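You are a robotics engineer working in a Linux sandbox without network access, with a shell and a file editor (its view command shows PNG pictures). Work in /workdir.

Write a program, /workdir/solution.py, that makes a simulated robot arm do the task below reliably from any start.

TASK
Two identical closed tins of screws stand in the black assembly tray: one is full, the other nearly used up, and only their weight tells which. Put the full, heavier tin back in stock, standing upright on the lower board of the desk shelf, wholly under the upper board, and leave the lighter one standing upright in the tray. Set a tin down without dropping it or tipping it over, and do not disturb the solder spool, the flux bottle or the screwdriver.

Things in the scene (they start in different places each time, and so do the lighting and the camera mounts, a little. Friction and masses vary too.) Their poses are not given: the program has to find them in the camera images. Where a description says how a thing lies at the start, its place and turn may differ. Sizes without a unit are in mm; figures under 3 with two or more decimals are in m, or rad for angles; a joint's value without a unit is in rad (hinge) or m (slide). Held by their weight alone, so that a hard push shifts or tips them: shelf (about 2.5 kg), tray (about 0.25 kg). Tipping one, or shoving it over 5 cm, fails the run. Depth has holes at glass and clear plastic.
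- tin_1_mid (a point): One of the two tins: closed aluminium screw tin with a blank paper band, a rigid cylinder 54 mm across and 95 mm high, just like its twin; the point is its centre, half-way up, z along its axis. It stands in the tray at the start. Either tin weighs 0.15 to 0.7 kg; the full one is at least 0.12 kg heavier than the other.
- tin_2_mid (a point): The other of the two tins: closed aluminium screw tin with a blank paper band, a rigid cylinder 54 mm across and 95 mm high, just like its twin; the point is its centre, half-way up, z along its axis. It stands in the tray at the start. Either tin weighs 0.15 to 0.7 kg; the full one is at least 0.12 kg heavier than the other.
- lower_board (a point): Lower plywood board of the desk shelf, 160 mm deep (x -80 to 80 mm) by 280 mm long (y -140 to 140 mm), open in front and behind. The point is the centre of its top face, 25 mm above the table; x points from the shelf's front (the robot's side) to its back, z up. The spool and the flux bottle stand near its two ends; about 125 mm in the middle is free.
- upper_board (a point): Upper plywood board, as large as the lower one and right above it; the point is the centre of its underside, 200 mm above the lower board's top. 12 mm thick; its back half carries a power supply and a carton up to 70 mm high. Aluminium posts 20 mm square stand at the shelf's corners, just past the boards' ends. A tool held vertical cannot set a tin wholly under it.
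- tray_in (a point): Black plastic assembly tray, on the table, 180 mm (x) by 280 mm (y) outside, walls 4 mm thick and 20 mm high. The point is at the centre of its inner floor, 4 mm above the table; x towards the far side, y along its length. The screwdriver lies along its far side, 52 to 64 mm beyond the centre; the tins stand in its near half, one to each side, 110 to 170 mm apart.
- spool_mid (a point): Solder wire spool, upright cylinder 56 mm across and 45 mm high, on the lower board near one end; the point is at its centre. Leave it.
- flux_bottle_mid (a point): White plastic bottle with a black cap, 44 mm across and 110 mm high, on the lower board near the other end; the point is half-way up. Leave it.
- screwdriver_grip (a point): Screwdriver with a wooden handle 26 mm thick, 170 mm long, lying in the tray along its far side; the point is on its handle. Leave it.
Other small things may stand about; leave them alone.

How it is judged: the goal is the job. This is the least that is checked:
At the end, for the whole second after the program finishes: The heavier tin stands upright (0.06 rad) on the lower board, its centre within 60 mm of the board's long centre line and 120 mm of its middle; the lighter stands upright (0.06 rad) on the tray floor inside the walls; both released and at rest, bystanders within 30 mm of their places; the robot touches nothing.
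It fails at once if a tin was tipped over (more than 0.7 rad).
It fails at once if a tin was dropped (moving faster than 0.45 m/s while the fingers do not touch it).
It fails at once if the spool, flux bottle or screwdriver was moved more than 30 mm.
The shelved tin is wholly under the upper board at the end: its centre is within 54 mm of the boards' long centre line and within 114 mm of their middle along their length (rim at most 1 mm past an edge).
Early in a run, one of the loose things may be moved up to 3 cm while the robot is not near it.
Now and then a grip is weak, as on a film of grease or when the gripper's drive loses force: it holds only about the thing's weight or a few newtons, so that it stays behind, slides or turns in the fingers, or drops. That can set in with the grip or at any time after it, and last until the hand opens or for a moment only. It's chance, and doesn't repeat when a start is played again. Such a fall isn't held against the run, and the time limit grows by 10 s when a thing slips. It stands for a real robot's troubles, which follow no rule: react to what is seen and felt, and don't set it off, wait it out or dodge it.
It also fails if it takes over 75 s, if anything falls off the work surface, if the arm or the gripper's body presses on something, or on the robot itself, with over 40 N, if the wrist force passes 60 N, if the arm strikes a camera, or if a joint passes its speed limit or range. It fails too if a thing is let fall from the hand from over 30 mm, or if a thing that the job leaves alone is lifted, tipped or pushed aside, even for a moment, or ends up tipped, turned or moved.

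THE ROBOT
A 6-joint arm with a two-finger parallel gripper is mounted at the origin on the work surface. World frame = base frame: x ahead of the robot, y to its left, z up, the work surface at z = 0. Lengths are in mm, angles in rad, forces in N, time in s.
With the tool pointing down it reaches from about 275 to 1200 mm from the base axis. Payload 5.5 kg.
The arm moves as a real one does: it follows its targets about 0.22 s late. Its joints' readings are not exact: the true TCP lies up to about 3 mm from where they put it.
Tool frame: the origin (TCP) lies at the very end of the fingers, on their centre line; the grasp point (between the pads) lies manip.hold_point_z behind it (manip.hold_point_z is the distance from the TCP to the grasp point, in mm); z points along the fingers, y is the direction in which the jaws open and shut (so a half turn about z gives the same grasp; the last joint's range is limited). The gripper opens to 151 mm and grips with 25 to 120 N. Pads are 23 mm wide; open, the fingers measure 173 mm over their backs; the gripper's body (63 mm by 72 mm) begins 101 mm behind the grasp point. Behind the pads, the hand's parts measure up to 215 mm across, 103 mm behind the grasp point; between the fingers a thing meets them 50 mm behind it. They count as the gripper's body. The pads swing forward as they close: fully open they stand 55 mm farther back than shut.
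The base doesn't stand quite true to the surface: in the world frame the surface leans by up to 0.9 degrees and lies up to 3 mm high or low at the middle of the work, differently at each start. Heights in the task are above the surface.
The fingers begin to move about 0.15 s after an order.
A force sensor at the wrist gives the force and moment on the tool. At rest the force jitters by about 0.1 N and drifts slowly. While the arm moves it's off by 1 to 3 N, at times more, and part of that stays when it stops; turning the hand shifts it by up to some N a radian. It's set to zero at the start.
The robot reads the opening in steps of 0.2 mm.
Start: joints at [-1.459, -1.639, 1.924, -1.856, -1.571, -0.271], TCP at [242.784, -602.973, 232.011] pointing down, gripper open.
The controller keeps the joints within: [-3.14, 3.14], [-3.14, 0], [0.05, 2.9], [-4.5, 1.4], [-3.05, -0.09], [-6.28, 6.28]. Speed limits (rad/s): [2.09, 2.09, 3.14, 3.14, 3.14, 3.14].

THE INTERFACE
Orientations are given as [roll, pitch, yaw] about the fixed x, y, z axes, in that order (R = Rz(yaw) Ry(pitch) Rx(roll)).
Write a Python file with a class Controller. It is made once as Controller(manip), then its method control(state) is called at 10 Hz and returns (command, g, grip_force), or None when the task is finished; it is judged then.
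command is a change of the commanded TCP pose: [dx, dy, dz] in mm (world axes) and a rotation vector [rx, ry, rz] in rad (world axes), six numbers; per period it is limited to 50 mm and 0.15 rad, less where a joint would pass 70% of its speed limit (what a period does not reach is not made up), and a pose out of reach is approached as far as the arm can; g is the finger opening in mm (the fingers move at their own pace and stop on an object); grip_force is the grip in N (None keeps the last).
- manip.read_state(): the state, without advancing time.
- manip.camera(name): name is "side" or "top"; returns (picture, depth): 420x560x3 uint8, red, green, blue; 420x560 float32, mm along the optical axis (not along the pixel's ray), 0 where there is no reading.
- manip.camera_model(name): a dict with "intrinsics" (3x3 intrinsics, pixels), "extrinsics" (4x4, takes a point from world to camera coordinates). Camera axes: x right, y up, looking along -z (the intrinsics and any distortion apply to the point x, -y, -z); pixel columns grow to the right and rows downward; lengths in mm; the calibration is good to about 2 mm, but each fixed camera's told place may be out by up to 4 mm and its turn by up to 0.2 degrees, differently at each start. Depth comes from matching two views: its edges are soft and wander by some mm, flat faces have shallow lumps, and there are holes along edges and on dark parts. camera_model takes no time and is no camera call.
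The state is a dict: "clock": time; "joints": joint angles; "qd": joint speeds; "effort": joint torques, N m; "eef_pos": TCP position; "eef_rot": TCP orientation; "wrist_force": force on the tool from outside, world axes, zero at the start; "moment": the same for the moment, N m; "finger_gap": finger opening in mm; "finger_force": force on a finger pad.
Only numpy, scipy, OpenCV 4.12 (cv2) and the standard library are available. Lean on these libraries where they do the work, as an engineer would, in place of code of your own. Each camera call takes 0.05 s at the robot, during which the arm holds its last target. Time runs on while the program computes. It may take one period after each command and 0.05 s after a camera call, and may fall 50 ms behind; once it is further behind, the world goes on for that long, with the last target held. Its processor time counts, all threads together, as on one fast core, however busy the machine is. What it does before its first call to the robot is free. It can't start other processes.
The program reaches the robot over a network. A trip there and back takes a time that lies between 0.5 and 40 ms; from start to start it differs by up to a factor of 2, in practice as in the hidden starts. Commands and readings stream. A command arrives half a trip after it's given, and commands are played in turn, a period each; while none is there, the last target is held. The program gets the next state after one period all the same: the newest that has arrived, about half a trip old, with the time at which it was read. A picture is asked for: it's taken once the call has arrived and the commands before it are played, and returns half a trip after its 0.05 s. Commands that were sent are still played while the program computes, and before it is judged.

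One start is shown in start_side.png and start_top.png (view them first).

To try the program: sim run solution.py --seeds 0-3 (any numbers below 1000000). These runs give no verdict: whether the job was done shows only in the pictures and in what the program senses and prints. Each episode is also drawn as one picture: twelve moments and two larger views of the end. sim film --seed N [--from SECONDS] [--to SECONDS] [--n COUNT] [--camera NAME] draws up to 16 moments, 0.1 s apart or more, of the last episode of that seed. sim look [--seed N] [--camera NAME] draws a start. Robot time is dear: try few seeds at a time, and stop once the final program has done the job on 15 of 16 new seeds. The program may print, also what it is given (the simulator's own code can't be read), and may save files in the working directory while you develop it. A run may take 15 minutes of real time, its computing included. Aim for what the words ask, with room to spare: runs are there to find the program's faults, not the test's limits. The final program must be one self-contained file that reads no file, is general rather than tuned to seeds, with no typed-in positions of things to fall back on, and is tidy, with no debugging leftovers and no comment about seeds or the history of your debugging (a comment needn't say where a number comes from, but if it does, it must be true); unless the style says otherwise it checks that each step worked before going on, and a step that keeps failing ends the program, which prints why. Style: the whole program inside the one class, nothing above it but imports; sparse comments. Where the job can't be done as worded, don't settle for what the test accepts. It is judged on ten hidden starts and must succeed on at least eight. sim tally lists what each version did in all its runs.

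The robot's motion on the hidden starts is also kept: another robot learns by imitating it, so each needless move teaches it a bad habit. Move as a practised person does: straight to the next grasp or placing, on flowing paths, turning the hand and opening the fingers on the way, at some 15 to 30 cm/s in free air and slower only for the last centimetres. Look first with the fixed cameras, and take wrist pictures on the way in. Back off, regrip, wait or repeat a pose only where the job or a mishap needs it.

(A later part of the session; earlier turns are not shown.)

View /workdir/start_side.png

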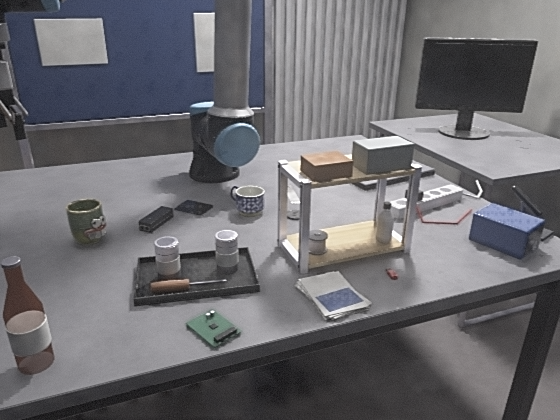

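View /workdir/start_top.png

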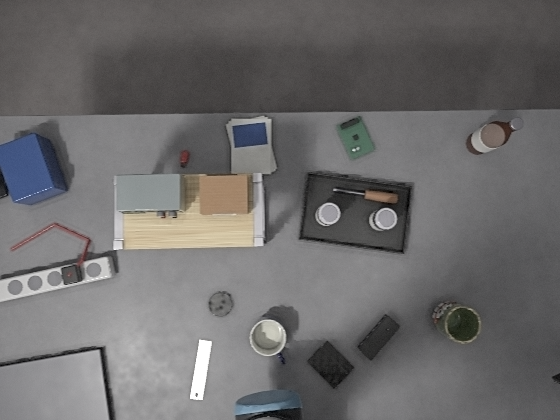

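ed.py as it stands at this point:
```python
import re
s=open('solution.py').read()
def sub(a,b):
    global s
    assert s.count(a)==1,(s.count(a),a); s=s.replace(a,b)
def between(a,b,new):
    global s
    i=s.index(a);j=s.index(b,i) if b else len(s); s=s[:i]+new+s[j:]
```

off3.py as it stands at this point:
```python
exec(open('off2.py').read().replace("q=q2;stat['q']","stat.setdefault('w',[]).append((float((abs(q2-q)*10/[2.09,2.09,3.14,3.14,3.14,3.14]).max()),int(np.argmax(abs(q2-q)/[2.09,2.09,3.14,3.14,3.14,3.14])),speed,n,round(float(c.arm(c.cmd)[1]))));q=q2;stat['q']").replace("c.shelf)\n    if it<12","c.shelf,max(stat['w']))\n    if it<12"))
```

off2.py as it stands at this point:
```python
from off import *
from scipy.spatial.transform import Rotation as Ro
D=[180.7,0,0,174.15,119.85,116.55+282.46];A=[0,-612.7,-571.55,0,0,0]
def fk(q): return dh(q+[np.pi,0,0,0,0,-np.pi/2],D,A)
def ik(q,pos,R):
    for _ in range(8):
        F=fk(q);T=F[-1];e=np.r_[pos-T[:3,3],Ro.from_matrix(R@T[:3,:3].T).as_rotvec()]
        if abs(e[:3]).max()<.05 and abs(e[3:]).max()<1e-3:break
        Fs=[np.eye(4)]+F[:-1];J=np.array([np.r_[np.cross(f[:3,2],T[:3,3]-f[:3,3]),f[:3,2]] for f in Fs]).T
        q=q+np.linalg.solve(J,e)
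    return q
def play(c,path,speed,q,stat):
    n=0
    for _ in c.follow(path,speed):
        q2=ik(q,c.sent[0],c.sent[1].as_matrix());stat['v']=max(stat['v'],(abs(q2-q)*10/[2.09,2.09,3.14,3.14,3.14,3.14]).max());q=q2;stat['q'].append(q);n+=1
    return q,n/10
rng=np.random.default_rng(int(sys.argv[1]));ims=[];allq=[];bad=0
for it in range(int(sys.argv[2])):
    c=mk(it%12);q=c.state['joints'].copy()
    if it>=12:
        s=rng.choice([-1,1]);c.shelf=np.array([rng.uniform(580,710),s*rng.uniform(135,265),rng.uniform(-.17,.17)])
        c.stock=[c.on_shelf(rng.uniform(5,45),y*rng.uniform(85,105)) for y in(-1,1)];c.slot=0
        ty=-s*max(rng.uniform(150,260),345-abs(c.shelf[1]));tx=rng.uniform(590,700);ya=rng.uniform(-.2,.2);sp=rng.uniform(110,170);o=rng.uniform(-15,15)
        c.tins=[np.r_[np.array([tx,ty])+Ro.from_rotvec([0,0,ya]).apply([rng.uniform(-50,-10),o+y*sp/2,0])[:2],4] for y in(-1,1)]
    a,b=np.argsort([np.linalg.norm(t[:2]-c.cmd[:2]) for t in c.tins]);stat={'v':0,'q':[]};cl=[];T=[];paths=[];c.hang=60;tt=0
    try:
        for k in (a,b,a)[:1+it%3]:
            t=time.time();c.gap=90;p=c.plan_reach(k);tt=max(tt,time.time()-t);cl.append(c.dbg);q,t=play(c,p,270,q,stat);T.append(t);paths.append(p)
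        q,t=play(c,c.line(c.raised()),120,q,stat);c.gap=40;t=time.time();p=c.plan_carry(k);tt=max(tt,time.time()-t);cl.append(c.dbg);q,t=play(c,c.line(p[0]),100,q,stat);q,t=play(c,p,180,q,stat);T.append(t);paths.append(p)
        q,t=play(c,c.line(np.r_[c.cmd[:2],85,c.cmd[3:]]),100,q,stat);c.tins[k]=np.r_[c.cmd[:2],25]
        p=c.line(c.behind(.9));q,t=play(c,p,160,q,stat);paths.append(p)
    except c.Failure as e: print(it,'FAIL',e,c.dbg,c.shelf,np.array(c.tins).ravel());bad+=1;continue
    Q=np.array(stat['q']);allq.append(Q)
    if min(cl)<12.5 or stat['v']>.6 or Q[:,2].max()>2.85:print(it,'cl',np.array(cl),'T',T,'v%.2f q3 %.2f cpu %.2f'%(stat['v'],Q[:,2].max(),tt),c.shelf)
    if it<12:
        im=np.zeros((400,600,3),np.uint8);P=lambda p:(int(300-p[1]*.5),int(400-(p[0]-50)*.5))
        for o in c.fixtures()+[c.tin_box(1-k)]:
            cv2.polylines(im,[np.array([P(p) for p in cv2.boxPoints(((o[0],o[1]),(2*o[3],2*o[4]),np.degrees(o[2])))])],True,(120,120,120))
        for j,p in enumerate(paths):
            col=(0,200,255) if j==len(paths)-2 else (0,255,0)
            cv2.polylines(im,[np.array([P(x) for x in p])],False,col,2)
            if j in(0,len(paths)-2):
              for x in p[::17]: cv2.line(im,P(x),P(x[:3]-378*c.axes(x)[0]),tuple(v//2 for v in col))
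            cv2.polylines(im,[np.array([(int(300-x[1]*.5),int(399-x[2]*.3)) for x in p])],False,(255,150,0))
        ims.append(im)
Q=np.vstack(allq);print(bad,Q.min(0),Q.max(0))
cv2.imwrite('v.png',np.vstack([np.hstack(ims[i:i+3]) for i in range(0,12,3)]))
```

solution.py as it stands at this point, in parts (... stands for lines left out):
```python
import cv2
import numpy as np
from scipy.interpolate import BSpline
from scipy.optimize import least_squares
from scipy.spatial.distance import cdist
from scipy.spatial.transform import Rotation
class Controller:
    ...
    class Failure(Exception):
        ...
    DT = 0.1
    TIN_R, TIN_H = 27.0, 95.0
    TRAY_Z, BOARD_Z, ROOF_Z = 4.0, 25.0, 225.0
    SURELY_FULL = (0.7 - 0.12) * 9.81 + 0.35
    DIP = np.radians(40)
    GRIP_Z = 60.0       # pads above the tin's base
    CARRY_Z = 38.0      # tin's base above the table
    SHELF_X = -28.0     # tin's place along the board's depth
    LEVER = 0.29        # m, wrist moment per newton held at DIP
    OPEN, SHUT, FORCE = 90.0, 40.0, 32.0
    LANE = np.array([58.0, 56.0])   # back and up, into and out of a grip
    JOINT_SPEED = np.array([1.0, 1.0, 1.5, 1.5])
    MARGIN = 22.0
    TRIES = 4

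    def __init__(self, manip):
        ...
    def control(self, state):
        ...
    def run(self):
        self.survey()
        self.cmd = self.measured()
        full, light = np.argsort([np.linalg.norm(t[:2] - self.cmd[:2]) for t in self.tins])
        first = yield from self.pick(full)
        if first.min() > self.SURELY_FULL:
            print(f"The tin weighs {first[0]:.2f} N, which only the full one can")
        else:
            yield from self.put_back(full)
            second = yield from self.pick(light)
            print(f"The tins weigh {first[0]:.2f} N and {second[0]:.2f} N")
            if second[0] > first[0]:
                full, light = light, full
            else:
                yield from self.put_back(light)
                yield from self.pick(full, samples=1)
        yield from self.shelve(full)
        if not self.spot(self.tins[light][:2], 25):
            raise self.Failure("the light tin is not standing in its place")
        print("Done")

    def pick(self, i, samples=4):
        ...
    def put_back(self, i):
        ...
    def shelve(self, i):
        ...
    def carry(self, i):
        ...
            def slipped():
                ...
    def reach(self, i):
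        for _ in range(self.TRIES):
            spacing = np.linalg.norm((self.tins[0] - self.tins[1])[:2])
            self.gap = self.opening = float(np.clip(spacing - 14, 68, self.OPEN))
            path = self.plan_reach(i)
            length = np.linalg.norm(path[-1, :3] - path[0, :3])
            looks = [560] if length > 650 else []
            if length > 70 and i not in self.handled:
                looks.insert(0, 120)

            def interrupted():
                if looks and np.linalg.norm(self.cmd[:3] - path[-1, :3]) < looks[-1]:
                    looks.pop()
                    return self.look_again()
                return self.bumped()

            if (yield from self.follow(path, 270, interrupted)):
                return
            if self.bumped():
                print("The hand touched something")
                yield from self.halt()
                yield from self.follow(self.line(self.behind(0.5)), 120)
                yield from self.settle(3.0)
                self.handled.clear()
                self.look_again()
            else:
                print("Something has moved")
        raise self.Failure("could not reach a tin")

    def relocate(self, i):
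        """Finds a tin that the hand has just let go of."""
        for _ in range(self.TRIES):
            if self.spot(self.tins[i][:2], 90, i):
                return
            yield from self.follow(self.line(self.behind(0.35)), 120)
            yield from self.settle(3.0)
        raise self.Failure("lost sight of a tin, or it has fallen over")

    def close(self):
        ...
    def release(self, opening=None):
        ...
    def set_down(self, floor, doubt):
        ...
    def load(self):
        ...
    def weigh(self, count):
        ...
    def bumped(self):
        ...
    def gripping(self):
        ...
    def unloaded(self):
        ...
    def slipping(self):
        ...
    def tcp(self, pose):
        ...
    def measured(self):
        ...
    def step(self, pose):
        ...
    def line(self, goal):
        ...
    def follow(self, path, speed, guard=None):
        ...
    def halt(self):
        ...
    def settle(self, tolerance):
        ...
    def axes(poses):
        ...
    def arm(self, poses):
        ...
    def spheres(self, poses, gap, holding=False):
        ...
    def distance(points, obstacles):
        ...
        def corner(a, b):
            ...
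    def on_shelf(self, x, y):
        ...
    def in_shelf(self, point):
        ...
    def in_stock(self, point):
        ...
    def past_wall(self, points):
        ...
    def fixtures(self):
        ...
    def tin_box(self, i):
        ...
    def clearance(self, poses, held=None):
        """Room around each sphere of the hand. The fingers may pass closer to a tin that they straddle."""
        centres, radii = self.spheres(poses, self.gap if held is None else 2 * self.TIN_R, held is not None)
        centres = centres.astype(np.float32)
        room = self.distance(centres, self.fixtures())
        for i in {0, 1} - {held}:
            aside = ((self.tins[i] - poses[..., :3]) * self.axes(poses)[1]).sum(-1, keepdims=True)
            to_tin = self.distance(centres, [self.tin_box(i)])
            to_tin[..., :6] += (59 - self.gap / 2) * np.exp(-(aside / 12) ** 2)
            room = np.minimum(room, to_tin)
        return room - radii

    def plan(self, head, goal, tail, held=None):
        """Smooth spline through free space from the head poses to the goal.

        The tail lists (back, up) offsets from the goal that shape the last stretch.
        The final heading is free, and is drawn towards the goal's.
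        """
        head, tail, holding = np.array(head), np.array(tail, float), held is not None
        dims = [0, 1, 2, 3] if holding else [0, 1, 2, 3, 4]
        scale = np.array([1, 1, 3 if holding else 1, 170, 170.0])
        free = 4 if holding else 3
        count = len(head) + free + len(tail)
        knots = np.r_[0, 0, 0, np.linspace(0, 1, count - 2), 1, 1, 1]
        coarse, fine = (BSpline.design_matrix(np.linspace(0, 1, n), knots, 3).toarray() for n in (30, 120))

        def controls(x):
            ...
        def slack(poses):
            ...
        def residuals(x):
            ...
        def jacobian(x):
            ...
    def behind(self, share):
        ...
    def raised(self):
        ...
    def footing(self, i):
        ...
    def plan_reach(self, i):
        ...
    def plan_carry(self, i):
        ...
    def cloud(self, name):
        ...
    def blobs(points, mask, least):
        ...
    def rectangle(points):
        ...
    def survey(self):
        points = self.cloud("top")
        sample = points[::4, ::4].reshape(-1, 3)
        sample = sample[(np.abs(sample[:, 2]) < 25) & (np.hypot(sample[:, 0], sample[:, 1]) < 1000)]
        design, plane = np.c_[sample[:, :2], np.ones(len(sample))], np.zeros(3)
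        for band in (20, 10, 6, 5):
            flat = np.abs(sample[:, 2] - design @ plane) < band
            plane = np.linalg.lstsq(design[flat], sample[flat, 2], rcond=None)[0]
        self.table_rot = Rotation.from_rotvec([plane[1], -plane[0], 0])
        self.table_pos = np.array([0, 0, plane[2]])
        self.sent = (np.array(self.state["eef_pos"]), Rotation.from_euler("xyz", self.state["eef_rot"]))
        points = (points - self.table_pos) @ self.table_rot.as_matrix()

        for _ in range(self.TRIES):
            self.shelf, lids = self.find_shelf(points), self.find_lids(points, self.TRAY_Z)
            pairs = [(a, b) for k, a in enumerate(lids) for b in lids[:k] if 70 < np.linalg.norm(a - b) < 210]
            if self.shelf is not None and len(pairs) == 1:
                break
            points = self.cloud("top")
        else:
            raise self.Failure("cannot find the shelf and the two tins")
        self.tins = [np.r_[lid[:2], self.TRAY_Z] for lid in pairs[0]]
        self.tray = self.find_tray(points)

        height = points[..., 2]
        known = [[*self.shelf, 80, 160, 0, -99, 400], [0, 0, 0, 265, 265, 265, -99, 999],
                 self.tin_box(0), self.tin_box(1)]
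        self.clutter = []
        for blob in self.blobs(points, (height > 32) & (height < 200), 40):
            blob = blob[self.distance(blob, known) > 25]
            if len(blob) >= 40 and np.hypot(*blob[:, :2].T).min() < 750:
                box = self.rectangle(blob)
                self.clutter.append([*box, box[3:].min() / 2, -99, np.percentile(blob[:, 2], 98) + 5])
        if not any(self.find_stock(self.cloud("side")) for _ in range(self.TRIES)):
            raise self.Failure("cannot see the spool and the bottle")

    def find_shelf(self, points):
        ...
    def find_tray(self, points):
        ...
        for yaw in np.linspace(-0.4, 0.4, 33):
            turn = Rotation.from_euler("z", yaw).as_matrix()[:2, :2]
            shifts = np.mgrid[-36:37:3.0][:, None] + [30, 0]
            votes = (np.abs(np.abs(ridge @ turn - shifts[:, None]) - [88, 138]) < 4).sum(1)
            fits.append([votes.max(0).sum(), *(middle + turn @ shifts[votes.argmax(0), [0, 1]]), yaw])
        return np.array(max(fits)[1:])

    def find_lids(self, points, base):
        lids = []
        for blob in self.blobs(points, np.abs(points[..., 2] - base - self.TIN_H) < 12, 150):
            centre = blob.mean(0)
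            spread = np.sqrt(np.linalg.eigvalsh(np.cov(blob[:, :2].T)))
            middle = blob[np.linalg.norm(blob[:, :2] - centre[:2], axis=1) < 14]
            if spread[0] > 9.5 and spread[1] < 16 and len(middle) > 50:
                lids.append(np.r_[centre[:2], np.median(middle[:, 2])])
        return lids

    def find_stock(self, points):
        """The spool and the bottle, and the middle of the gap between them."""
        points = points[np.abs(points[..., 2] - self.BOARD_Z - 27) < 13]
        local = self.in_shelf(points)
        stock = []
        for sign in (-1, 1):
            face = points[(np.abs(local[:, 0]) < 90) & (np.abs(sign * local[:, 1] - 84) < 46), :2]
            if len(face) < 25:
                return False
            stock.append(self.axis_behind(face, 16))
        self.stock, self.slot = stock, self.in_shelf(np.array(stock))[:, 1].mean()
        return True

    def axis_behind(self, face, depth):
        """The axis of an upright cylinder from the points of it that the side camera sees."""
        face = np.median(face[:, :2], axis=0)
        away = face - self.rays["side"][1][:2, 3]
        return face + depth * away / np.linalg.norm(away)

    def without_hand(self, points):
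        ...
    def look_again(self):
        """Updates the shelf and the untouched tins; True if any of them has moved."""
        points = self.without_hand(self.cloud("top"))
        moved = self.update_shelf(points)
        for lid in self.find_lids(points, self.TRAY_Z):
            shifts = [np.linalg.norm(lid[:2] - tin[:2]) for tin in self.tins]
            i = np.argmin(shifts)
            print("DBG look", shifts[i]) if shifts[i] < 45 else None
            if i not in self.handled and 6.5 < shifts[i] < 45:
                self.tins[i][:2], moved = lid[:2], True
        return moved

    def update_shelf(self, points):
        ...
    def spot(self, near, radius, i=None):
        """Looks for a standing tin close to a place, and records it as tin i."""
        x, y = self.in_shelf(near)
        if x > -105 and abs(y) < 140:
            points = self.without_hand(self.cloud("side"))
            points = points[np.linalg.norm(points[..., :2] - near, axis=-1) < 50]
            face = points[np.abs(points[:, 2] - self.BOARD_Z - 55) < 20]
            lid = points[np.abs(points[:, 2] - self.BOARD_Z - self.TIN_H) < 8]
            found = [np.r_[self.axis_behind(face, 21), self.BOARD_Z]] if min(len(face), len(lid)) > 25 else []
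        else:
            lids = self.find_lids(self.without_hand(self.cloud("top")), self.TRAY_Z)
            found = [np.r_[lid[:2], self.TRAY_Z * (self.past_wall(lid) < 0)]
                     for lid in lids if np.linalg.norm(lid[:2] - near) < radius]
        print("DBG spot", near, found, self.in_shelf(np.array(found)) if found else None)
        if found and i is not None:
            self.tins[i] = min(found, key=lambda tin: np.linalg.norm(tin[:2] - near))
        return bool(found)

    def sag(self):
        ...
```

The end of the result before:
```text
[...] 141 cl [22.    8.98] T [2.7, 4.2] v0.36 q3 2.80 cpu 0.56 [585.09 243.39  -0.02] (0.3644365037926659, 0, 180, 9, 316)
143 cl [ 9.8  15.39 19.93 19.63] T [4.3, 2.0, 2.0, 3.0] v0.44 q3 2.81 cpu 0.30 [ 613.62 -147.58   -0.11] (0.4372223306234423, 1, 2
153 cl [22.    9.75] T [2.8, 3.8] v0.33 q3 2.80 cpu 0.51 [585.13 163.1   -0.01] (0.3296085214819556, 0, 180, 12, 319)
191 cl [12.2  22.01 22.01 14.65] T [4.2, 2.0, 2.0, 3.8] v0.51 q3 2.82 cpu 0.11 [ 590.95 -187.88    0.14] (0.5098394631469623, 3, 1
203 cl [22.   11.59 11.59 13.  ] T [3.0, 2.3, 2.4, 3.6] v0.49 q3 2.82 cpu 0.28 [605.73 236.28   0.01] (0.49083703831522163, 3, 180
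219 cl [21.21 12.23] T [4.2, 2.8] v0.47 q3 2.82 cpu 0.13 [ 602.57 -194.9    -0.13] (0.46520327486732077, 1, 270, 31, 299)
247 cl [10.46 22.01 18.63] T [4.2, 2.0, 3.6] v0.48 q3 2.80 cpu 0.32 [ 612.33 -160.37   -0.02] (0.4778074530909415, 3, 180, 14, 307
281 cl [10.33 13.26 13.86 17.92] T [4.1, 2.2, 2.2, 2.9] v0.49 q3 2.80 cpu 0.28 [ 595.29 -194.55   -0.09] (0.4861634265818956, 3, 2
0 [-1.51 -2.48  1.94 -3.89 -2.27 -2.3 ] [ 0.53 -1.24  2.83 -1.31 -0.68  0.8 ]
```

```bash
cd /workdir; cat > e.py <<'E'
from ed import *
import ed
sub("(59 - self.gap / 2) * np.exp","14 * np.exp")
sub("self.axis_behind(face, 16)","self.axis_behind(face)");sub("self.axis_behind(face, 21)","self.axis_behind(face)")
sub("def axis_behind(self, face, depth):","def axis_behind(self, face):");sub("face + depth * away","face + 25 * away")
open('solution.py','w').write(ed.s)
E
python3 e.py; : > cnt; (cat solution.py wrap.txt inj.txt; echo "FR=[86,90,110,-88]; EXTRA=1.45") > inj.py; sim run inj.py --seeds 12,15,9,1 | grep -v "DBG look"
```

```text
seed 12: ran (29.3 s)
  peaks (forces smoothed over 0.04 s; joint_speed as a share of its limit): {'wrist_N': 19.03, 'joint_speed': 0.46}
  printed:
    LOG /workdir/logs/1799218830_5952.pkl
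    DBG weigh [6.12918384 5.93804542] 0.305624604245736
    DBG touch 0.3479668672519267
    DBG weigh [2.76594863 2.59237175] 2.5369726659539538
    The tins weigh 6.13 N and 2.77 N
    DBG touch 0.4052820548476319
    DBG weigh [6.07452169 6.2132613 ] -0.01718303502099161
    DBG sag 2.0226108586001033
    INJECT -88 19.3833
    The tin slipped on the way
    DBG slip [-0.06406103 -0.12329573] 11.93695802431452 [ 5.77094578e+02 -1.56486917e+02  9.79147418e+01 -5.66474625e-01
      7.02023836e-01] [-92.54575052  49.90502696]
    DBG footing [-0.43206634 -0.09269927] [ 541.0273776  -193.94565499  101.91474177   -0.76647463    0.70202384] [-124.23556654    8.67693508]
    DBG spot [ 541.0273776  -193.94565499] [array([ 543.92150879, -197.16017151,    0.        ])] [[-121.00274665    5.80326368]]
    DBG weigh [6.08029601 5.72695803] 1.276340768714931
    DBG sag -0.41622306322082636
    DBG touch 4.524873325490489
    DBG spot [ 635.74369074 -212.91189513] [array([ 635.06885243, -216.27469958,   25.        ])] [[-28.29767988  -3.08346981]]
    DBG spot [614.60492822 234.11025333] [array([616.05841064, 233.52598572,   4.        ])] [[-97.08166012 441.8331712 ]]
    Done
seed 15: ran (23.96 s)
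  peaks (forces smoothed over 0.04 s; joint_speed as a share of its limit): {'wrist_N': 15.8, 'joint_speed': 0.44}
  printed:
    LOG /workdir/logs/1799218830_5949.pkl
    DBG weigh [2.78831946 2.70324985] 0.0830835124165219
    DBG touch 0.24147114359979582
    DBG weigh [5.16885418 5.14946959] 1.75053329406515
    The tins weigh 2.79 N and 5.17 N
    INJECT 86 11.6333
    The tin slipped on the way
    DBG slip [-0.52052654 -0.27448189] 22.164218473583674 [ 5.61774377e+02 -1.15179329e+02  1.00253157e+02 -5.33234218e-01
      7.14406178e-01] [ -27.13850127 -289.40995976]
    DBG footing [0.01826324 0.12250196] [ 503.91882947 -158.03648271  104.25315675   -0.93323422    0.71440618] [ -79.045933   -339.30603708]
    DBG spot [ 503.91882947 -158.03648271] [array([ 507.03152466, -165.07301331,    0.        ])] [[ -75.05994797 -345.88734072]]
    DBG weigh [5.01602359 4.91933412] 1.5357048048263096
    DBG sag 3.69087096455263
    DBG touch 0.02953144141758912
    DBG spot [598.24891917 174.78258837] [array([598.77881656, 177.76255254,  25.        ])] [[-27.8550784    5.85900406]]
    DBG spot [ 607.38484838 -283.77023534] [array([ 609.58087158, -280.71539307,    4.        ])] [[  41.42056954 -447.48368707]]
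    Done
seed 9: ran (25.08 s)
  peaks (forces smoothed over 0.04 s; joint_speed as a share of its limit): {'wrist_N': 9.05, 'joint_speed': 0.56}
  printed:
    LOG /workdir/logs/1799218830_5950.pkl
    DBG weigh [2.62770164 2.62791497] 0.8723814653110367
    DBG touch 0.3991313613656615
    DBG weigh [5.33001086 5.27263078] 2.00629675600527
    The tins weigh 2.63 N and 5.33 N
    INJECT 90 12.875
    The tin slipped on the way
    DBG slip [-0.4809187  -0.07840126] 15.984234901174034 [551.52850301 252.38365705  96.7673915    0.66649225   0.71278558] [-43.00653284 462.58915139]
    DBG footing [3.74613139 3.34386126] [491.99375801 285.24113927 100.7673915    1.06649225   0.71278558] [-99.88816105 499.85146979]
    DBG spot [491.99375801 285.24113927] [array([480.11639404, 271.83255005,   0.        ])] [[-112.74479428  487.37873867]]
    DBG spot [480.11639404 271.83255005] [] None
    DBG spot [480.11639404 271.83255005] [] None
    DBG spot [480.11639404 271.83255005] [] None
    DBG spot [480.11639404 271.83255005] [] None
    Stopped: lost sight of a tin, or it has fallen over
seed 1: ran (24.84 s, 0.1 s of it while the program computed)
  peaks (forces smoothed over 0.04 s; joint_speed as a share of its limit): {'wrist_N': 13.77, 'joint_speed': 0.48}
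  printed:
    LOG /workdir/logs/1799218830_5948.pkl
    DBG weigh [1.99034553 1.83508865] 1.1387716526726308
    DBG touch 0.06895494074072417
    DBG weigh [5.73042157 5.65399273] 4.229784467364368
    The tins weigh 1.99 N and 5.73 N
    INJECT 110 13.375
    The tin slipped on the way
    DBG slip [-0.05513361 -0.41350957] 108.90189258392812 [497.73642734 179.28392105 131.41161458   0.77958016   0.70517522] [-43.80154908 366.91688491]
    DBG spot [497.73642734 179.28392105] [array([563.05004883, 147.77548218,   4.        ])] [[ 16.31406433 326.36119608]]
    DBG weigh [2.13536392 2.05989393] 3.5713665757581907
    DBG sag 4.221152631299617
    DBG touch -2.0670861798048463
    DBG spot [ 566.25176761 -183.08182186] [array([ 569.57629655, -177.67517211,   25.        ])] [[-23.93395593   3.3429038 ]]
    DBG spot [560.97852772 146.05308751] [] None
    Stopped: the light tin is not standing in its place
seed 1 drawn, picture: /workdir/pics/film_37_1.png
seed 9 drawn, picture: /workdir/pics/film_37_9.png
seed 12 drawn, picture: /workdir/pics/film_37_12.png
seed 15 drawn, picture: /workdir/pics/film_37_15.png
4 run
```

```bash
cd /workdir; cat > e.py <<'E'
from ed import *
import ed
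sub("3 if holding else 1, 170","9 if holding else 1, 170")
sub("90.0, 40.0, 32.0","90.0, 40.0, 42.0")
sub("looks.insert(0, 120)","looks.insert(0, 105)")
between('    def spot(','    def sag(','''    def spot(self, i):
        """Looks for tin i standing near its last known place, and records where it is."""
        near = self.tins[i][:2]
        x, y = self.in_shelf(near)
        if x > -105 and abs(y) < 140:
            points = self.without_hand(self.cloud("side"))
            points = points[np.linalg.norm(points[..., :2] - near, axis=-1) < 50]
            face = points[np.abs(points[:, 2] - self.BOARD_Z - 55) < 20]
            lid = points[np.abs(points[:, 2] - self.BOARD_Z - self.TIN_H) < 8]
            if min(len(face), len(lid)) > 25:
                self.tins[i] = np.r_[self.axis_behind(face), self.BOARD_Z]
                print("DBG spot", self.in_shelf(self.tins[i]), len(face), len(lid))
                return True
        for lid in self.find_lids(self.without_hand(self.cloud("top"))):
            if np.linalg.norm(lid[:2] - near) < 130 and np.linalg.norm((lid - self.tins[1 - i])[:2]) > 45:
                print("DBG spot", lid, near)
                self.tins[i] = np.r_[lid[:2], self.TRAY_Z * (self.past_wall(lid) < 0)]
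                return True
        return False

''')
sub("if self.spot(self.tins[i][:2], 90, i):","if self.spot(i):")
sub('''        if not self.spot(self.tins[light][:2], 25):
            raise self.Failure("the light tin is not standing in its place")''','''        if not any(self.spot(light) for _ in range(2)) or self.past_wall(self.tins[light]) > 0:
            raise self.Failure("the light tin is not standing in the tray")''')
ed.s=ed.s.replace("find_lids(points, self.TRAY_Z)","find_lids(points)")
sub("def find_lids(self, points, base):","def find_lids(self, points):");sub("points[..., 2] - base - self.TIN_H","points[..., 2] - self.TRAY_Z - self.TIN_H")
sub('''lid[:2], True
        return moved''','''lid[:2], True
        if moved:
            self.tray = self.find_tray(points)
        return moved''')
open('solution.py','w').write(ed.s)
E
python3 e.py; sed -i 's/q,t=play(c,p,180,q,stat);T.append(t)/q,t=play(c,p,180,q,stat);T.append(round(p[:,2].max()-98));T.append(t)/; s/if min(cl)<12.5/if T[-2]>10 or min(cl)<12.5/' off2.py; python3 off3.py 0 200 | cut -c1-120| tail -60; cat solution.py
```

```text
3 cl [21.03 11.58] T [4.2, 2, 3.9] v0.50 q3 2.81 cpu 0.87 [ 593.2  -178.61    0.14] (0.5035997576212096, 5, 180, 8, 325)
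16 cl [20.64 20.64  3.27] T [3.1, 2.1, 1, 3.5] v0.49 q3 2.81 cpu 0.84 [586.76 187.59  -0.1 ] (0.48735734358009253, 3, 18
20 cl [22.   22.   21.04  8.51] T [2.9, 2.3, 2.3, 3, 4.6] v0.48 q3 2.85 cpu 0.50 [588.59 244.37  -0.15] (0.4775173827605
32 cl [12.14 21.85 21.79 13.86] T [4.2, 2.0, 2.1, 1, 3.2] v0.42 q3 2.81 cpu 0.08 [ 589.59 -196.9    -0.02] (0.4231023245
48 cl [13.48  6.49] T [4.3, 2, 3.5] v0.45 q3 2.83 cpu 0.44 [ 581.79 -191.41    0.09] (0.45314232686090355, 1, 270, 32, 3
68 cl [22.   21.83 22.01  6.18] T [2.8, 2.4, 2.4, 1, 3.7] v0.48 q3 2.81 cpu 0.49 [582.06 183.23  -0.06] (0.4830122696634
82 FAIL found no clear path -0.13048171997070312 [ 599.34 -147.33    0.16] [603.86 173.26   4.   610.8  291.19   4.  ]
96 cl [22.   12.46] T [2.9, 1, 4.5] v0.49 q3 2.82 cpu 0.29 [601.25 146.49  -0.07] (0.4907068446757366, 5, 180, 34, 323)
98 cl [ 9.76 21.9  22.01 13.26] T [4.3, 2.1, 2.1, 1, 2.9] v0.49 q3 2.83 cpu 0.40 [ 589.78 -138.31   -0.1 ] (0.4930053008
101 FAIL found no clear path 0.9775028228759766 [ 583.53 -166.21    0.16] [673.9  179.36   4.   633.48 306.71   4.  ]
103 cl [ 5.43  5.43 18.58] T [4.0, 2.1, 1, 2.9] v0.50 q3 2.81 cpu 0.35 [ 586.78 -163.95   -0.14] (0.5008648983594145, 3,
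112 cl [22.   21.14  5.44] T [3.1, 2.4, 1, 3.0] v0.48 q3 2.81 cpu 1.05 [600.02 176.39  -0.15] (0.4847196038157423, 3, 18
114 cl [22.   12.25] T [3.0, 2, 3.5] v0.50 q3 2.82 cpu 0.08 [641.2  206.99  -0.02] (0.4956534884335714, 3, 180, 26, 320)
127 cl [21.12 15.82 16.43] T [4.1, 2.8, 1, 3.9] v0.61 q3 2.81 cpu 0.11 [ 703.76 -263.      0.03] (0.6126357258543936, 5,
128 cl [22.   21.64 22.01  9.41] T [2.7, 2.4, 2.4, 2, 4.2] v0.45 q3 2.81 cpu 0.52 [583.83 258.36  -0.1 ] (0.450869304749
131 cl [20.2  20.2  20.16 11.62] T [2.8, 2.2, 2.2, 2, 4.5] v0.47 q3 2.82 cpu 0.48 [591.15 260.98  -0.11] (0.473697227908
135 cl [18.82 12.32] T [2.7, 1, 4.2] v0.47 q3 2.80 cpu 0.09 [631.59 200.    -0.09] (0.4749540674434339, 3, 180, 31, 312)
141 cl [22.    8.82] T [2.7, 2, 4.2] v0.37 q3 2.80 cpu 0.57 [585.09 243.39  -0.02] (0.36863920392658533, 0, 180, 9, 318)
143 cl [ 9.8  15.39 19.93 19.65] T [4.3, 2.0, 2.0, 1, 3.0] v0.44 q3 2.81 cpu 0.35 [ 613.62 -147.58   -0.11] (0.437222330
144 FAIL found no clear path 1.0165061950683594 [ 584.02 -163.29    0.07] [594.04 109.65   4.   622.63 237.56   4.  ]
153 cl [22.    9.85] T [2.8, 2, 3.8] v0.33 q3 2.80 cpu 0.53 [585.13 163.1   -0.01] (0.3328025007879034, 0, 180, 11, 322)
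158 cl [22.   20.68 21.5  11.66] T [2.8, 2.5, 2.5, 2, 3.9] v0.47 q3 2.83 cpu 0.46 [602.81 202.76  -0.1 ] (0.473479262312
187 cl [22.   21.68 12.24] T [3.0, 2.4, 1, 3.0] v0.48 q3 2.81 cpu 0.13 [628.14 200.38  -0.14] (0.4840932130450883, 3, 18
191 cl [12.2  22.01 22.01  7.85] T [4.2, 2.0, 2.0, 2, 3.8] v0.51 q3 2.82 cpu 0.75 [ 590.95 -187.88    0.14] (0.507737796
3 [-1.51 -2.47  1.94 -3.89 -2.28 -2.23] [ 0.57 -1.24  2.85 -1.49 -0.68  0.83]
import cv2
import numpy as np
from scipy.interpolate import BSpline
from scipy.optimize import least_squares
from scipy.spatial.distance import cdist
from scipy.spatial.transform import Rotation


class Controller:
    """Weighs the tins in a slanted side grip and shelves the heavier one.

    Geometry is in the table frame (z = 0 on the surface). A hand pose is
    [x, y, z, heading, dip]: the point between the pads, and the direction of the
    fingers. An obstacle is [x, y, yaw, half x, half y, corner radius, bottom, top].
    """

    class Failure(Exception):
        pass

    DT = 0.1
    TIN_R, TIN_H = 27.0, 95.0
    TRAY_Z, BOARD_Z, ROOF_Z = 4.0, 25.0, 225.0
    SURELY_FULL = (0.7 - 0.12) * 9.81 + 0.35
    DIP = np.radians(40)
    GRIP_Z = 60.0       # pads above the tin's base
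    CARRY_Z = 38.0      # tin's base above the table
    SHELF_X = -28.0     # tin's place along the board's depth
    LEVER = 0.29        # m, wrist moment per newton held at DIP
    OPEN, SHUT, FORCE = 90.0, 40.0, 42.0
    LANE = np.array([58.0, 56.0])   # back and up, into and out of a grip
    JOINT_SPEED = np.array([1.0, 1.0, 1.5, 1.5])
    MARGIN = 22.0
    TRIES = 4

    def __init__(self, manip):
        self.manip = manip
        self.pad = manip.hold_point_z + 3.0
        self.table_rot, self.table_pos = Rotation.identity(), np.zeros(3)
        self.rays = {}
        self.gap = 151.0
        self.tare = 0.0
        self.handled = set()
        self.script = self.run()

    def control(self, state):
        self.state = state
        try:
            return next(self.script), self.gap, self.FORCE
        except StopIteration:
            return None
        except self.Failure as reason:
            print(f"Stopped: {reason}")
            return None

    # ---- the job ----

    def run(self):
        self.survey()
        self.cmd = self.measured()
        full, light = np.argsort([np.linalg.norm(t[:2] - self.cmd[:2]) for t in self.tins])
        first = yield from self.pick(full)
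        if first.min() > self.SURELY_FULL:
            print(f"The tin weighs {first[0]:.2f} N, which only the full one can")
        else:
            yield from self.put_back(full)
            second = yield from self.pick(light)
            print(f"The tins weigh {first[0]:.2f} N and {second[0]:.2f} N")
            if second[0] > first[0]:
                full, light = light, full
            else:
                yield from self.put_back(light)
                yield from self.pick(full, samples=1)
        yield from self.shelve(full)
        if not any(self.spot(light) for _ in range(2)) or self.past_wall(self.tins[light]) > 0:
            raise self.Failure("the light tin is not standing in the tray")
        print("Done")

    def pick(self, i, samples=4):
        """Grips a tin, lifts it to carrying height and returns its weight."""
        for _ in range(self.TRIES):
            yield from self.reach(i)
            if (yield from self.close()):
                self.hang = self.cmd[2] - self.tins[i][2]
                yield from self.follow(self.line(self.raised()), 120)
                self.update_shelf(self.without_hand(self.cloud("top")))
                self.find_stock(self.cloud("side"))
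                self.route = self.plan_carry(i)
                yield from self.settle(2.0)
                weight = yield from self.weigh(samples)
                sag = self.sag()
                print("DBG weigh", weight, sag)
                self.weight = weight[0]
                held = self.weight > 1.0 and not self.slipping()
                if held and sag < 9 and np.ptp(weight) < 2.5:
                    self.droop = max(sag, 0.0)
                    return weight
                print("The tin slipped on lifting")
                if held and sag < 28:
                    yield from self.set_down(self.tins[i][2] + sag, 4)
            yield from self.release()
            yield from self.relocate(i)
        raise self.Failure("could not get a firm hold of a tin")

    def put_back(self, i):
        felt = yield from self.set_down(self.tins[i][2], 1.0 + self.droop)
        yield from self.release()
        self.handled.add(i)
        if not felt:
            yield from self.relocate(i)

    def shelve(self, i):
        for _ in range(self.TRIES):
            if (yield from self.carry(i)):
                yield from self.set_down(self.BOARD_Z, 4.0)
            yield from self.release(80)
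            self.tins[i][:2] = self.cmd[:2]
            if self.in_stock(self.cmd):
                yield from self.follow(self.line(self.behind(0.9)), 160)
                yield from self.settle(5.0)
            yield from self.relocate(i)
            if self.in_stock(self.tins[i]) and self.tins[i][2] == self.BOARD_Z:
                return
            yield from self.pick(i, samples=1)
        raise self.Failure("could not bring the tin onto the shelf")

    def carry(self, i):
        """Takes the held tin to its place; False if it came to rest on the way."""
        for _ in range(self.TRIES):
            looked = False

            def slipped():
                nonlocal looked
                x, y = self.in_shelf(self.measured())
                if looked or abs(y - self.slot) > 170 or x < -175 or self.slipping():
                    return self.slipping()
                looked = True
                sag = self.sag()
                print("DBG sag", sag)
                if 4 < sag < 14:
                    self.hang += sag
                    self.route[:, 2] += sag
                return sag >= 14 or self.slipping()

            if (yield from self.follow(self.route, 190, slipped)):
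                return True
            print("The tin slipped on the way")
            yield from self.halt()
            sag = self.sag()
            print("DBG slip", self.load() - self.tare, sag, self.cmd, self.in_shelf(self.cmd))
            if self.slipping() and self.gripping() and self.cmd[2] - self.hang - sag > 10:
                # Perched on the tray's wall or the board's edge, it would topple if let go there.
                footing = self.footing(i)
                yield from self.follow(self.line(np.r_[self.cmd[:2], footing[2:]]), 70)
                yield from self.follow(self.line(footing), 70)
                yield from self.settle(1.5)
                yield from self.weigh(2)
                print("DBG footing", self.load() - self.tare, self.cmd, self.in_shelf(self.cmd))
            if self.slipping():
                return False
            self.hang += np.clip(sag, 0, 30)
            yield from self.follow(self.line(self.raised()), 120)
            self.route = self.plan_carry(i)
        raise self.Failure("the tin keeps slipping")

    def reach(self, i):
        for _ in range(self.TRIES):
            spacing = np.linalg.norm((self.tins[0] - self.tins[1])[:2])
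            self.gap = self.opening = float(np.clip(spacing - 14, 68, self.OPEN))
            path = self.plan_reach(i)
            length = np.linalg.norm(path[-1, :3] - path[0, :3])
            looks = [560] if length > 650 else []
            if length > 70 and i not in self.handled:
                looks.insert(0, 105)

            def interrupted():
                if looks and np.linalg.norm(self.cmd[:3] - path[-1, :3]) < looks[-1]:
                    looks.pop()
                    return self.look_again()
                return self.bumped()

            if (yield from self.follow(path, 270, interrupted)):
                return
            if self.bumped():
                print("The hand touched something")
                yield from self.halt()
                yield from self.follow(self.line(self.behind(0.5)), 120)
                yield from self.settle(3.0)
                self.handled.clear()
                self.look_again()
            else:
                print("Something has moved")
        raise self.Failure("could not reach a tin")

    def relocate(self, i):
        """Finds a tin that the hand has just let go of."""
        for _ in range(self.TRIES):
            if self.spot(i):
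                return
            yield from self.follow(self.line(self.behind(0.35)), 120)
            yield from self.settle(3.0)
        raise self.Failure("lost sight of a tin, or it has fallen over")

    def close(self):
        yield from self.settle(5.0)
        self.gap = self.SHUT
        free = [self.load()]
        for _ in range(15):
            yield self.step(self.cmd)
            if self.state["finger_force"] > 5 or self.state["finger_gap"] < 2 * self.TIN_R + 3:
                break
            free.append(self.load())
        yield self.step(self.cmd)
        self.tare = np.mean(free[-3:], axis=0)
        return self.gripping()

    def release(self, opening=None):
        self.gap = min(opening or self.OPEN, self.opening)
        for _ in range(15):
            yield self.step(self.cmd)
            if self.state["finger_gap"] > 2 * self.TIN_R + 10:
                return
        raise self.Failure("the fingers do not open")

    def set_down(self, floor, doubt):
        """Lowers the tin to just above the floor and creeps on until it stands; False if it slid there."""
        goal = self.cmd.copy()
        goal[2] = min(goal[2], floor + self.hang + doubt)
        yield from self.follow(self.line(goal), 90, self.unloaded)
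        while not self.unloaded():
            if self.cmd[2] < floor + self.hang - 16:
                raise self.Failure("felt no surface under the tin")
            yield self.step(self.cmd - [0, 0, 0.8, 0, 0])
        height = self.measured()[2]
        print("DBG touch", height - floor - self.hang)
        yield self.step(np.r_[self.cmd[:2], height, self.cmd[3:]])
        return height < floor + self.hang + 8

    # ---- touch ----

    def load(self):
        """Downward load on the hand in N: from the moment about the jaw axis, and from the force."""
        jaw = Rotation.from_euler("xyz", self.state["eef_rot"]).apply([0, -1, 0])
        return np.array([self.state["moment"] @ jaw / self.LEVER, -self.state["wrist_force"][2]])

    def weigh(self, count):
        samples = []
        for _ in range(count):
            yield self.step(self.cmd)
            samples.append(self.load() - self.tare)
        return np.mean(samples, axis=0)

    def bumped(self):
        return np.linalg.norm(self.state["wrist_force"]) > 12

    def gripping(self):
        return abs(self.state["finger_gap"] - 2 * self.TIN_R) < 5

    def unloaded(self):
        return (self.load() - self.tare)[0] < 0.35 * self.weight or not self.gripping()

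    def slipping(self):
        """Part of the tin's weight has left the hand, or something is in the way."""
        change = abs((self.load() - self.tare)[0] - self.weight)
        return (change > 0.75 + 0.07 * self.weight or not self.gripping()
                or np.linalg.norm(self.state["wrist_force"][:2]) > 12)

    # ---- motion ----

    def tcp(self, pose):
        rot = self.table_rot * Rotation.from_euler("xyz", [np.pi, pose[4] - np.pi / 2, pose[3]])
        return self.table_pos + self.table_rot.apply(pose[:3]) + rot.apply([0, 0, self.pad]), rot

    def measured(self):
        rot = Rotation.from_euler("xyz", self.state["eef_rot"])
        point = self.state["eef_pos"] - rot.apply([0, 0, self.pad]) - self.table_pos
        axes = (self.table_rot.inv() * rot).as_matrix()
        heading = np.arctan2(axes[0, 1], -axes[1, 1])
        dip = np.arctan2(-axes[2, 2], axes[2, 0])
        return np.r_[self.table_rot.inv().apply(point), heading, dip]

    def step(self, pose):
        pos, rot = self.tcp(pose)
        delta = np.r_[pos - self.sent[0], (rot * self.sent[1].inv()).as_rotvec()]
        self.cmd, self.sent = np.array(pose), (pos, rot)
        return delta

    def line(self, goal):
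        return np.linspace(self.cmd, goal, 30)

    def follow(self, path, speed, guard=None):
        """Runs along the path within speed and acceleration limits; False if the guard stopped it."""
        d = np.diff(path, axis=0)
< truncated lines 318-428 >
...entres = centres.astype(np.float32)
        room = self.distance(centres, self.fixtures())
        for i in {0, 1} - {held}:
            aside = ((self.tins[i] - poses[..., :3]) * self.axes(poses)[1]).sum(-1, keepdims=True)
            to_tin = self.distance(centres, [self.tin_box(i)])
            to_tin[..., :6] += 14 * np.exp(-(aside / 12) ** 2)
            room = np.minimum(room, to_tin)
        return room - radii

    def plan(self, head, goal, tail, held=None):
        """Smooth spline through free space from the head poses to the goal.

        The tail lists (back, up) offsets from the goal that shape the last stretch.
        The final heading is free, and is drawn towards the goal's.
        """
        head, tail, holding = np.array(head), np.array(tail, float), held is not None
        dims = [0, 1, 2, 3] if holding else [0, 1, 2, 3, 4]
        scale = np.array([1, 1, 9 if holding else 1, 170, 170.0])
        free = 4 if holding else 3
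        count = len(head) + free + len(tail)
        knots = np.r_[0, 0, 0, np.linspace(0, 1, count - 2), 1, 1, 1]
        coarse, fine = (BSpline.design_matrix(np.linspace(0, 1, n), knots, 3).toarray() for n in (30, 120))

        def controls(x):
            end = np.tile(goal, (len(x), len(tail), 1))
            heading = x[:, -1:] / scale[3]
            end[..., 0] -= tail[:, 0] * np.cos(heading)
            end[..., 1] -= tail[:, 0] * np.sin(heading)
            end[..., 2] += tail[:, 1]
            end[..., 3] = heading
            middle = np.tile(head[-1], (len(x), free, 1))
            middle[..., dims] = x[:, :-1].reshape(len(x), free, -1) / scale[dims]
            return np.concatenate([np.tile(head, (len(x), 1, 1)), middle, end], 1)

        def slack(poses):
            _, radius, span = self.arm(poses)
            lowest = goal[2] - 5 if holding else self.GRIP_Z - 5
            limits = [(radius - 222) / 2, span - 180, self.MARGIN + 3 * (poses[..., 2] - lowest)]
            return np.concatenate([self.clearance(poses, held), np.stack(limits, -1)], -1)

        def residuals(x):
            points = controls(x)
            scaled, poses = points * scale, coarse @ points
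            parts = [0.16 * np.diff(scaled, 1, 1), (0.12 if holding else 0.3) * np.diff(scaled, 2, 1),
                     0.12 * (x[:, -1] - goal[3] * scale[3]),
                     25 * np.diff(self.arm(poses)[0], 1, 1), np.maximum(self.MARGIN - slack(poses), 0)]
            return np.hstack([p.reshape(len(x), -1) for p in parts])

        def jacobian(x):
            r = residuals(np.vstack([x, x + 0.5 * np.eye(len(x))]))
            return (r[1:] - r[0]).T / 0.5

        guesses = []
        share = np.arange(1, free + 1)[:, None] / (free + 1)
        for turn in (-0.5, 0, 0.5):
            end = controls(np.r_[np.zeros(free * len(dims)), (goal[3] + turn) * scale[3]][None])[0, -len(tail)]
            for back in (0, 70, 140):
                for swing in (-0.7, 0, 0.7):
                    bow = np.array([-back, 0, 0 if holding else 0.4 * back, swing, 0.003 * back])
                    middle = head[-1] + share * (end - head[-1]) + np.sqrt(np.sin(np.pi * share)) * bow
                    guesses.append(np.r_[(middle * scale)[:, dims].ravel(), end[3] * scale[3]])
        guesses = np.array(guesses)
        best, best_slack = None, -np.inf
        for x in guesses[np.argsort((residuals(guesses) ** 2).sum(1))[:5]]:
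            x = least_squares(lambda v: residuals(v[None])[0], x, jacobian, method="lm",
                              x_scale=1.0, ftol=5e-3, max_nfev=25).x
            path = fine @ controls(x[None])[0]
            room = slack(path).min(1)
            if room.min() > best_slack:
                best, best_slack = path, room.min()
            if best_slack > min(12, room[0] - 4):
                break
        self.dbg = best_slack
        if best_slack < min(2, room[0] - 2):
            raise self.Failure("found no clear path")
        return best

    def behind(self, share):
        """The pose a share of the way out along the lane by which the fingers leave a tin."""
        back, up = share * self.LANE
        return self.cmd + [-back * np.cos(self.cmd[3]), -back * np.sin(self.cmd[3]), up, 0, 0]

    def raised(self):
        return np.r_[self.cmd[:2], max(self.CARRY_Z + self.hang, self.cmd[2]), self.cmd[3:]]

    def footing(self, i):
        """The nearest pose with level ground under the tin, going along the jaws, which keep it upright."""
        turn, along, across = np.mgrid[-0.6:0.7:0.2, -24:25:8, -80:81:4].reshape(3, -1)
        c, s = np.cos(self.cmd[3] + turn), np.sin(self.cmd[3] + turn)
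        poses = self.cmd + np.c_[along * c - across * s, along * s + across * c, 4 + 0 * c, turn, 0 * c]
        if abs(self.in_shelf(self.cmd)[1]) < 140:
            level = np.abs(self.in_shelf(poses)[:, 0] + 93) > 31
        else:
            level = np.abs(self.past_wall(poses[:, :3])) > self.TIN_R + 9
        _, radius, span = self.arm(poses)
        blocked = (self.clearance(poses, i).min(1) < 7) | (span < 175) | (radius < 225)
        return poses[np.argmin(np.hypot(8 * along, across) + 50 * np.abs(turn) + 500 * ~level + 1000 * blocked)]

    def plan_reach(self, i):
        tin = self.tins[i]
        goal = np.r_[tin[:2], tin[2] + self.GRIP_Z, np.arctan2(tin[1], tin[0]) / 2, self.DIP]
        offsets = [np.linalg.norm(t[:2] - self.cmd[:2]) for t in self.tins]
        if offsets[i] < 14:
            return self.line(np.r_[goal[:3], self.cmd[3:]])
        head = [self.cmd]
        if min(offsets) < 45 and self.cmd[2] < goal[2] + 50:
            head += [self.behind(share) for share in (0.3, 0.6, 0.9)]
        return self.plan(head, goal, np.outer([1, 2 / 3, 1 / 3, 0], self.LANE))

    def plan_carry(self, i):
        goal = np.r_[self.on_shelf(self.SHELF_X, self.slot), self.CARRY_Z + self.hang, self.shelf[2], self.DIP]
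        return self.plan([self.cmd], goal, [(25, 0), (0, -4)], i)

    # ---- sight ----

    def cloud(self, name):
        """Points in the table frame, NaN where there is no reading."""
        _, depth = self.manip.camera(name)
        if name not in self.rays:
            model = self.manip.camera_model(name)
            k, pose = model["intrinsics"], np.linalg.inv(model["extrinsics"])
            v, u = np.indices(depth.shape)
            rays = np.dstack([(u - k[0, 2]) / k[0, 0], (k[1, 2] - v) / k[1, 1], -np.ones(depth.shape)])
            self.rays[name] = (rays.astype(np.float32), pose)
        rays, pose = self.rays[name]
        to_table = self.table_rot.inv().as_matrix()
        matrix = np.c_[to_table @ pose[:3, :3], to_table @ (pose[:3, 3] - self.table_pos)]
        return cv2.transform(rays * np.where(depth > 0, depth, np.nan)[..., None], matrix)

    @staticmethod
    def blobs(points, mask, least):
        mask = cv2.morphologyEx(mask.astype(np.uint8), cv2.MORPH_OPEN, np.ones((2, 2), np.uint8))
        count, labels, stats, _ = cv2.connectedComponentsWithStats(mask)
        for k in np.flatnonzero(stats[1:, 4] >= least) + 1:
            x, y, w, h = stats[k, :4]
            blob = points[y:y + h, x:x + w][labels[y:y + h, x:x + w] == k]
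            yield blob[np.isfinite(blob[:, 2])]

    @staticmethod
    def rectangle(points):
        """Centre, yaw within 45 degrees of x, and half sizes of the tightest rectangle."""
        (x, y), size, angle = cv2.minAreaRect(np.ascontiguousarray(points[:, :2], np.float32))
        turns = round(angle / 90)
        return np.array([x, y, np.radians(angle - 90 * turns), size[turns % 2] / 2, size[1 - turns % 2] / 2])

    def survey(self):
        points = self.cloud("top")
        sample = points[::4, ::4].reshape(-1, 3)
        sample = sample[(np.abs(sample[:, 2]) < 25) & (np.hypot(sample[:, 0], sample[:, 1]) < 1000)]
        design, plane = np.c_[sample[:, :2], np.ones(len(sample))], np.zeros(3)
        for band in (20, 10, 6, 5):
            flat = np.abs(sample[:, 2] - design @ plane) < band
            plane = np.linalg.lstsq(design[flat], sample[flat, 2], rcond=None)[0]
        self.table_rot = Rotation.from_rotvec([plane[1], -plane[0], 0])
        self.table_pos = np.array([0, 0, plane[2]])
        self.sent = (np.array(self.state["eef_pos"]), Rotation.from_euler("xyz", self.state["eef_rot"]))
        points = (points - self.table_pos) @ self.table_rot.as_matrix()

        for _ in range(self.TRIES):
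            self.shelf, lids = self.find_shelf(points), self.find_lids(points)
            pairs = [(a, b) for k, a in enumerate(lids) for b in lids[:k] if 70 < np.linalg.norm(a - b) < 210]
            if self.shelf is not None and len(pairs) == 1:
                break
            points = self.cloud("top")
        else:
            raise self.Failure("cannot find the shelf and the two tins")
        self.tins = [np.r_[lid[:2], self.TRAY_Z] for lid in pairs[0]]
        self.tray = self.find_tray(points)

        height = points[..., 2]
        known = [[*self.shelf, 80, 160, 0, -99, 400], [0, 0, 0, 265, 265, 265, -99, 999],
                 self.tin_box(0), self.tin_box(1)]
        self.clutter = []
        for blob in self.blobs(points, (height > 32) & (height < 200), 40):
            blob = blob[self.distance(blob, known) > 25]
            if len(blob) >= 40 and np.hypot(*blob[:, :2].T).min() < 750:
                box = self.rectangle(blob)
                self.clutter.append([*box, box[3:].min() / 2, -99, np.percentile(blob[:, 2], 98) + 5])
        if not any(self.find_stock(self.cloud("side")) for _ in range(self.TRIES)):
            raise self.Failure("cannot see the spool and the bottle")

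    def find_shelf(self, points):
        height = points[..., 2]
        for blob in self.blobs(points, (height > self.ROOF_Z) & (height < self.ROOF_Z + 100), 3000):
            box = self.rectangle(blob)
            if abs(box[3] - 80) < 8 and abs(box[4] - 161) < 10:
                return box[:3]
        return None

    def find_tray(self, points):
        """Fits the tray's outline to the faint ridges that its walls leave in the depth picture."""
        middle = np.mean(self.tins, axis=0)[:2]
        height = cv2.blur(np.nan_to_num(points[..., 2]), (3, 3))
        ridge = points[(height > 7) & (height < 14), :2] - middle
        ridge = ridge[np.all(np.abs(ridge) < [170, 210], axis=1)][::3]
        fits = []
        for yaw in np.linspace(-0.4, 0.4, 33):
            turn = Rotation.from_euler("z", yaw).as_matrix()[:2, :2]
            shifts = np.mgrid[-36:37:3.0][:, None] + [30, 0]
            votes = (np.abs(np.abs(ridge @ turn - shifts[:, None]) - [88, 138]) < 4).sum(1)
            fits.append([votes.max(0).sum(), *(middle + turn @ shifts[votes.argmax(0), [0, 1]]), yaw])
        return np.array(max(fits)[1:])

    def find_lids(self, points):
        lids = []
        for blob in self.blobs(points, np.abs(points[..., 2] - self.TRAY_Z - self.TIN_H) < 12, 150):
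            centre = blob.mean(0)
            spread = np.sqrt(np.linalg.eigvalsh(np.cov(blob[:, :2].T)))
            middle = blob[np.linalg.norm(blob[:, :2] - centre[:2], axis=1) < 14]
            if spread[0] > 9.5 and spread[1] < 16 and len(middle) > 50:
                lids.append(np.r_[centre[:2], np.median(middle[:, 2])])
        return lids

    def find_stock(self, points):
        """The spool and the bottle, and the middle of the gap between them."""
        points = points[np.abs(points[..., 2] - self.BOARD_Z - 27) < 13]
        local = self.in_shelf(points)
        stock = []
        for sign in (-1, 1):
            face = points[(np.abs(local[:, 0]) < 90) & (np.abs(sign * local[:, 1] - 84) < 46), :2]
            if len(face) < 25:
                return False
            stock.append(self.axis_behind(face))
        self.stock, self.slot = stock, self.in_shelf(np.array(stock))[:, 1].mean()
        return True

    def axis_behind(self, face):
        """The axis of an upright cylinder from the points of it that the side camera sees."""
        face = np.median(face[:, :2], axis=0)
        away = face - self.rays["side"][1][:2, 3]
        return face + 25 * away / np.linalg.norm(away)

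    def without_hand(self, points):
        centres, radii = self.spheres(self.measured(), self.state["finger_gap"])
        near = (points[..., 2] > 40) & (np.abs(points[..., 1] - centres[:, 1].mean()) < 300)
        hand = np.zeros_like(near)
        hand[near] = (cdist(points[near], centres[2:]) < radii[2:] + 5).any(1)
        points[hand] = np.nan
        return points

    def look_again(self):
        """Updates the shelf and the untouched tins; True if any of them has moved."""
        points = self.without_hand(self.cloud("top"))
        moved = self.update_shelf(points)
        for lid in self.find_lids(points):
            shifts = [np.linalg.norm(lid[:2] - tin[:2]) for tin in self.tins]
            i = np.argmin(shifts)
            print("DBG look", shifts[i]) if shifts[i] < 45 else None
            if i not in self.handled and 6.5 < shifts[i] < 45:
                self.tins[i][:2], moved = lid[:2], True
        if moved:
            self.tray = self.find_tray(points)
        return moved

    def update_shelf(self, points):
        shelf = self.find_shelf(points)
        if shelf is None or np.linalg.norm((shelf - self.shelf) * [1, 1, 150]) < 9:
            return False
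        print("DBG shelf moved", shelf - self.shelf)
        self.shelf = shelf
        return True

    def spot(self, i):
        """Looks for tin i standing near its last known place, and records where it is."""
        near = self.tins[i][:2]
        x, y = self.in_shelf(near)
        if x > -105 and abs(y) < 140:
            points = self.without_hand(self.cloud("side"))
            points = points[np.linalg.norm(points[..., :2] - near, axis=-1) < 50]
            face = points[np.abs(points[:, 2] - self.BOARD_Z - 55) < 20]
            lid = points[np.abs(points[:, 2] - self.BOARD_Z - self.TIN_H) < 8]
            if min(len(face), len(lid)) > 25:
                self.tins[i] = np.r_[self.axis_behind(face), self.BOARD_Z]
                print("DBG spot", self.in_shelf(self.tins[i]), len(face), len(lid))
                return True
        for lid in self.find_lids(self.without_hand(self.cloud("top"))):
            if np.linalg.norm(lid[:2] - near) < 130 and np.linalg.norm((lid - self.tins[1 - i])[:2]) > 45:
                print("DBG spot", lid, near)
                self.tins[i] = np.r_[lid[:2], self.TRAY_Z * (self.past_wall(lid) < 0)]
                return True
        return False

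    def sag(self):
        """How far the held tin's lid is below where the grip put it."""
        points = self.cloud("top")
        self.state = self.manip.read_state()
        pose = self.measured()
        points = points[np.abs(points[..., 0] - pose[0]) < 14]
        points = points[(np.abs(points[:, 1] - pose[1]) < 14) & (points[:, 2] < self.ROOF_Z - 40)]
        if len(points) < 20:
            return 0.0
        return pose[2] - self.hang + self.TIN_H - np.median(points[:, 2])
```

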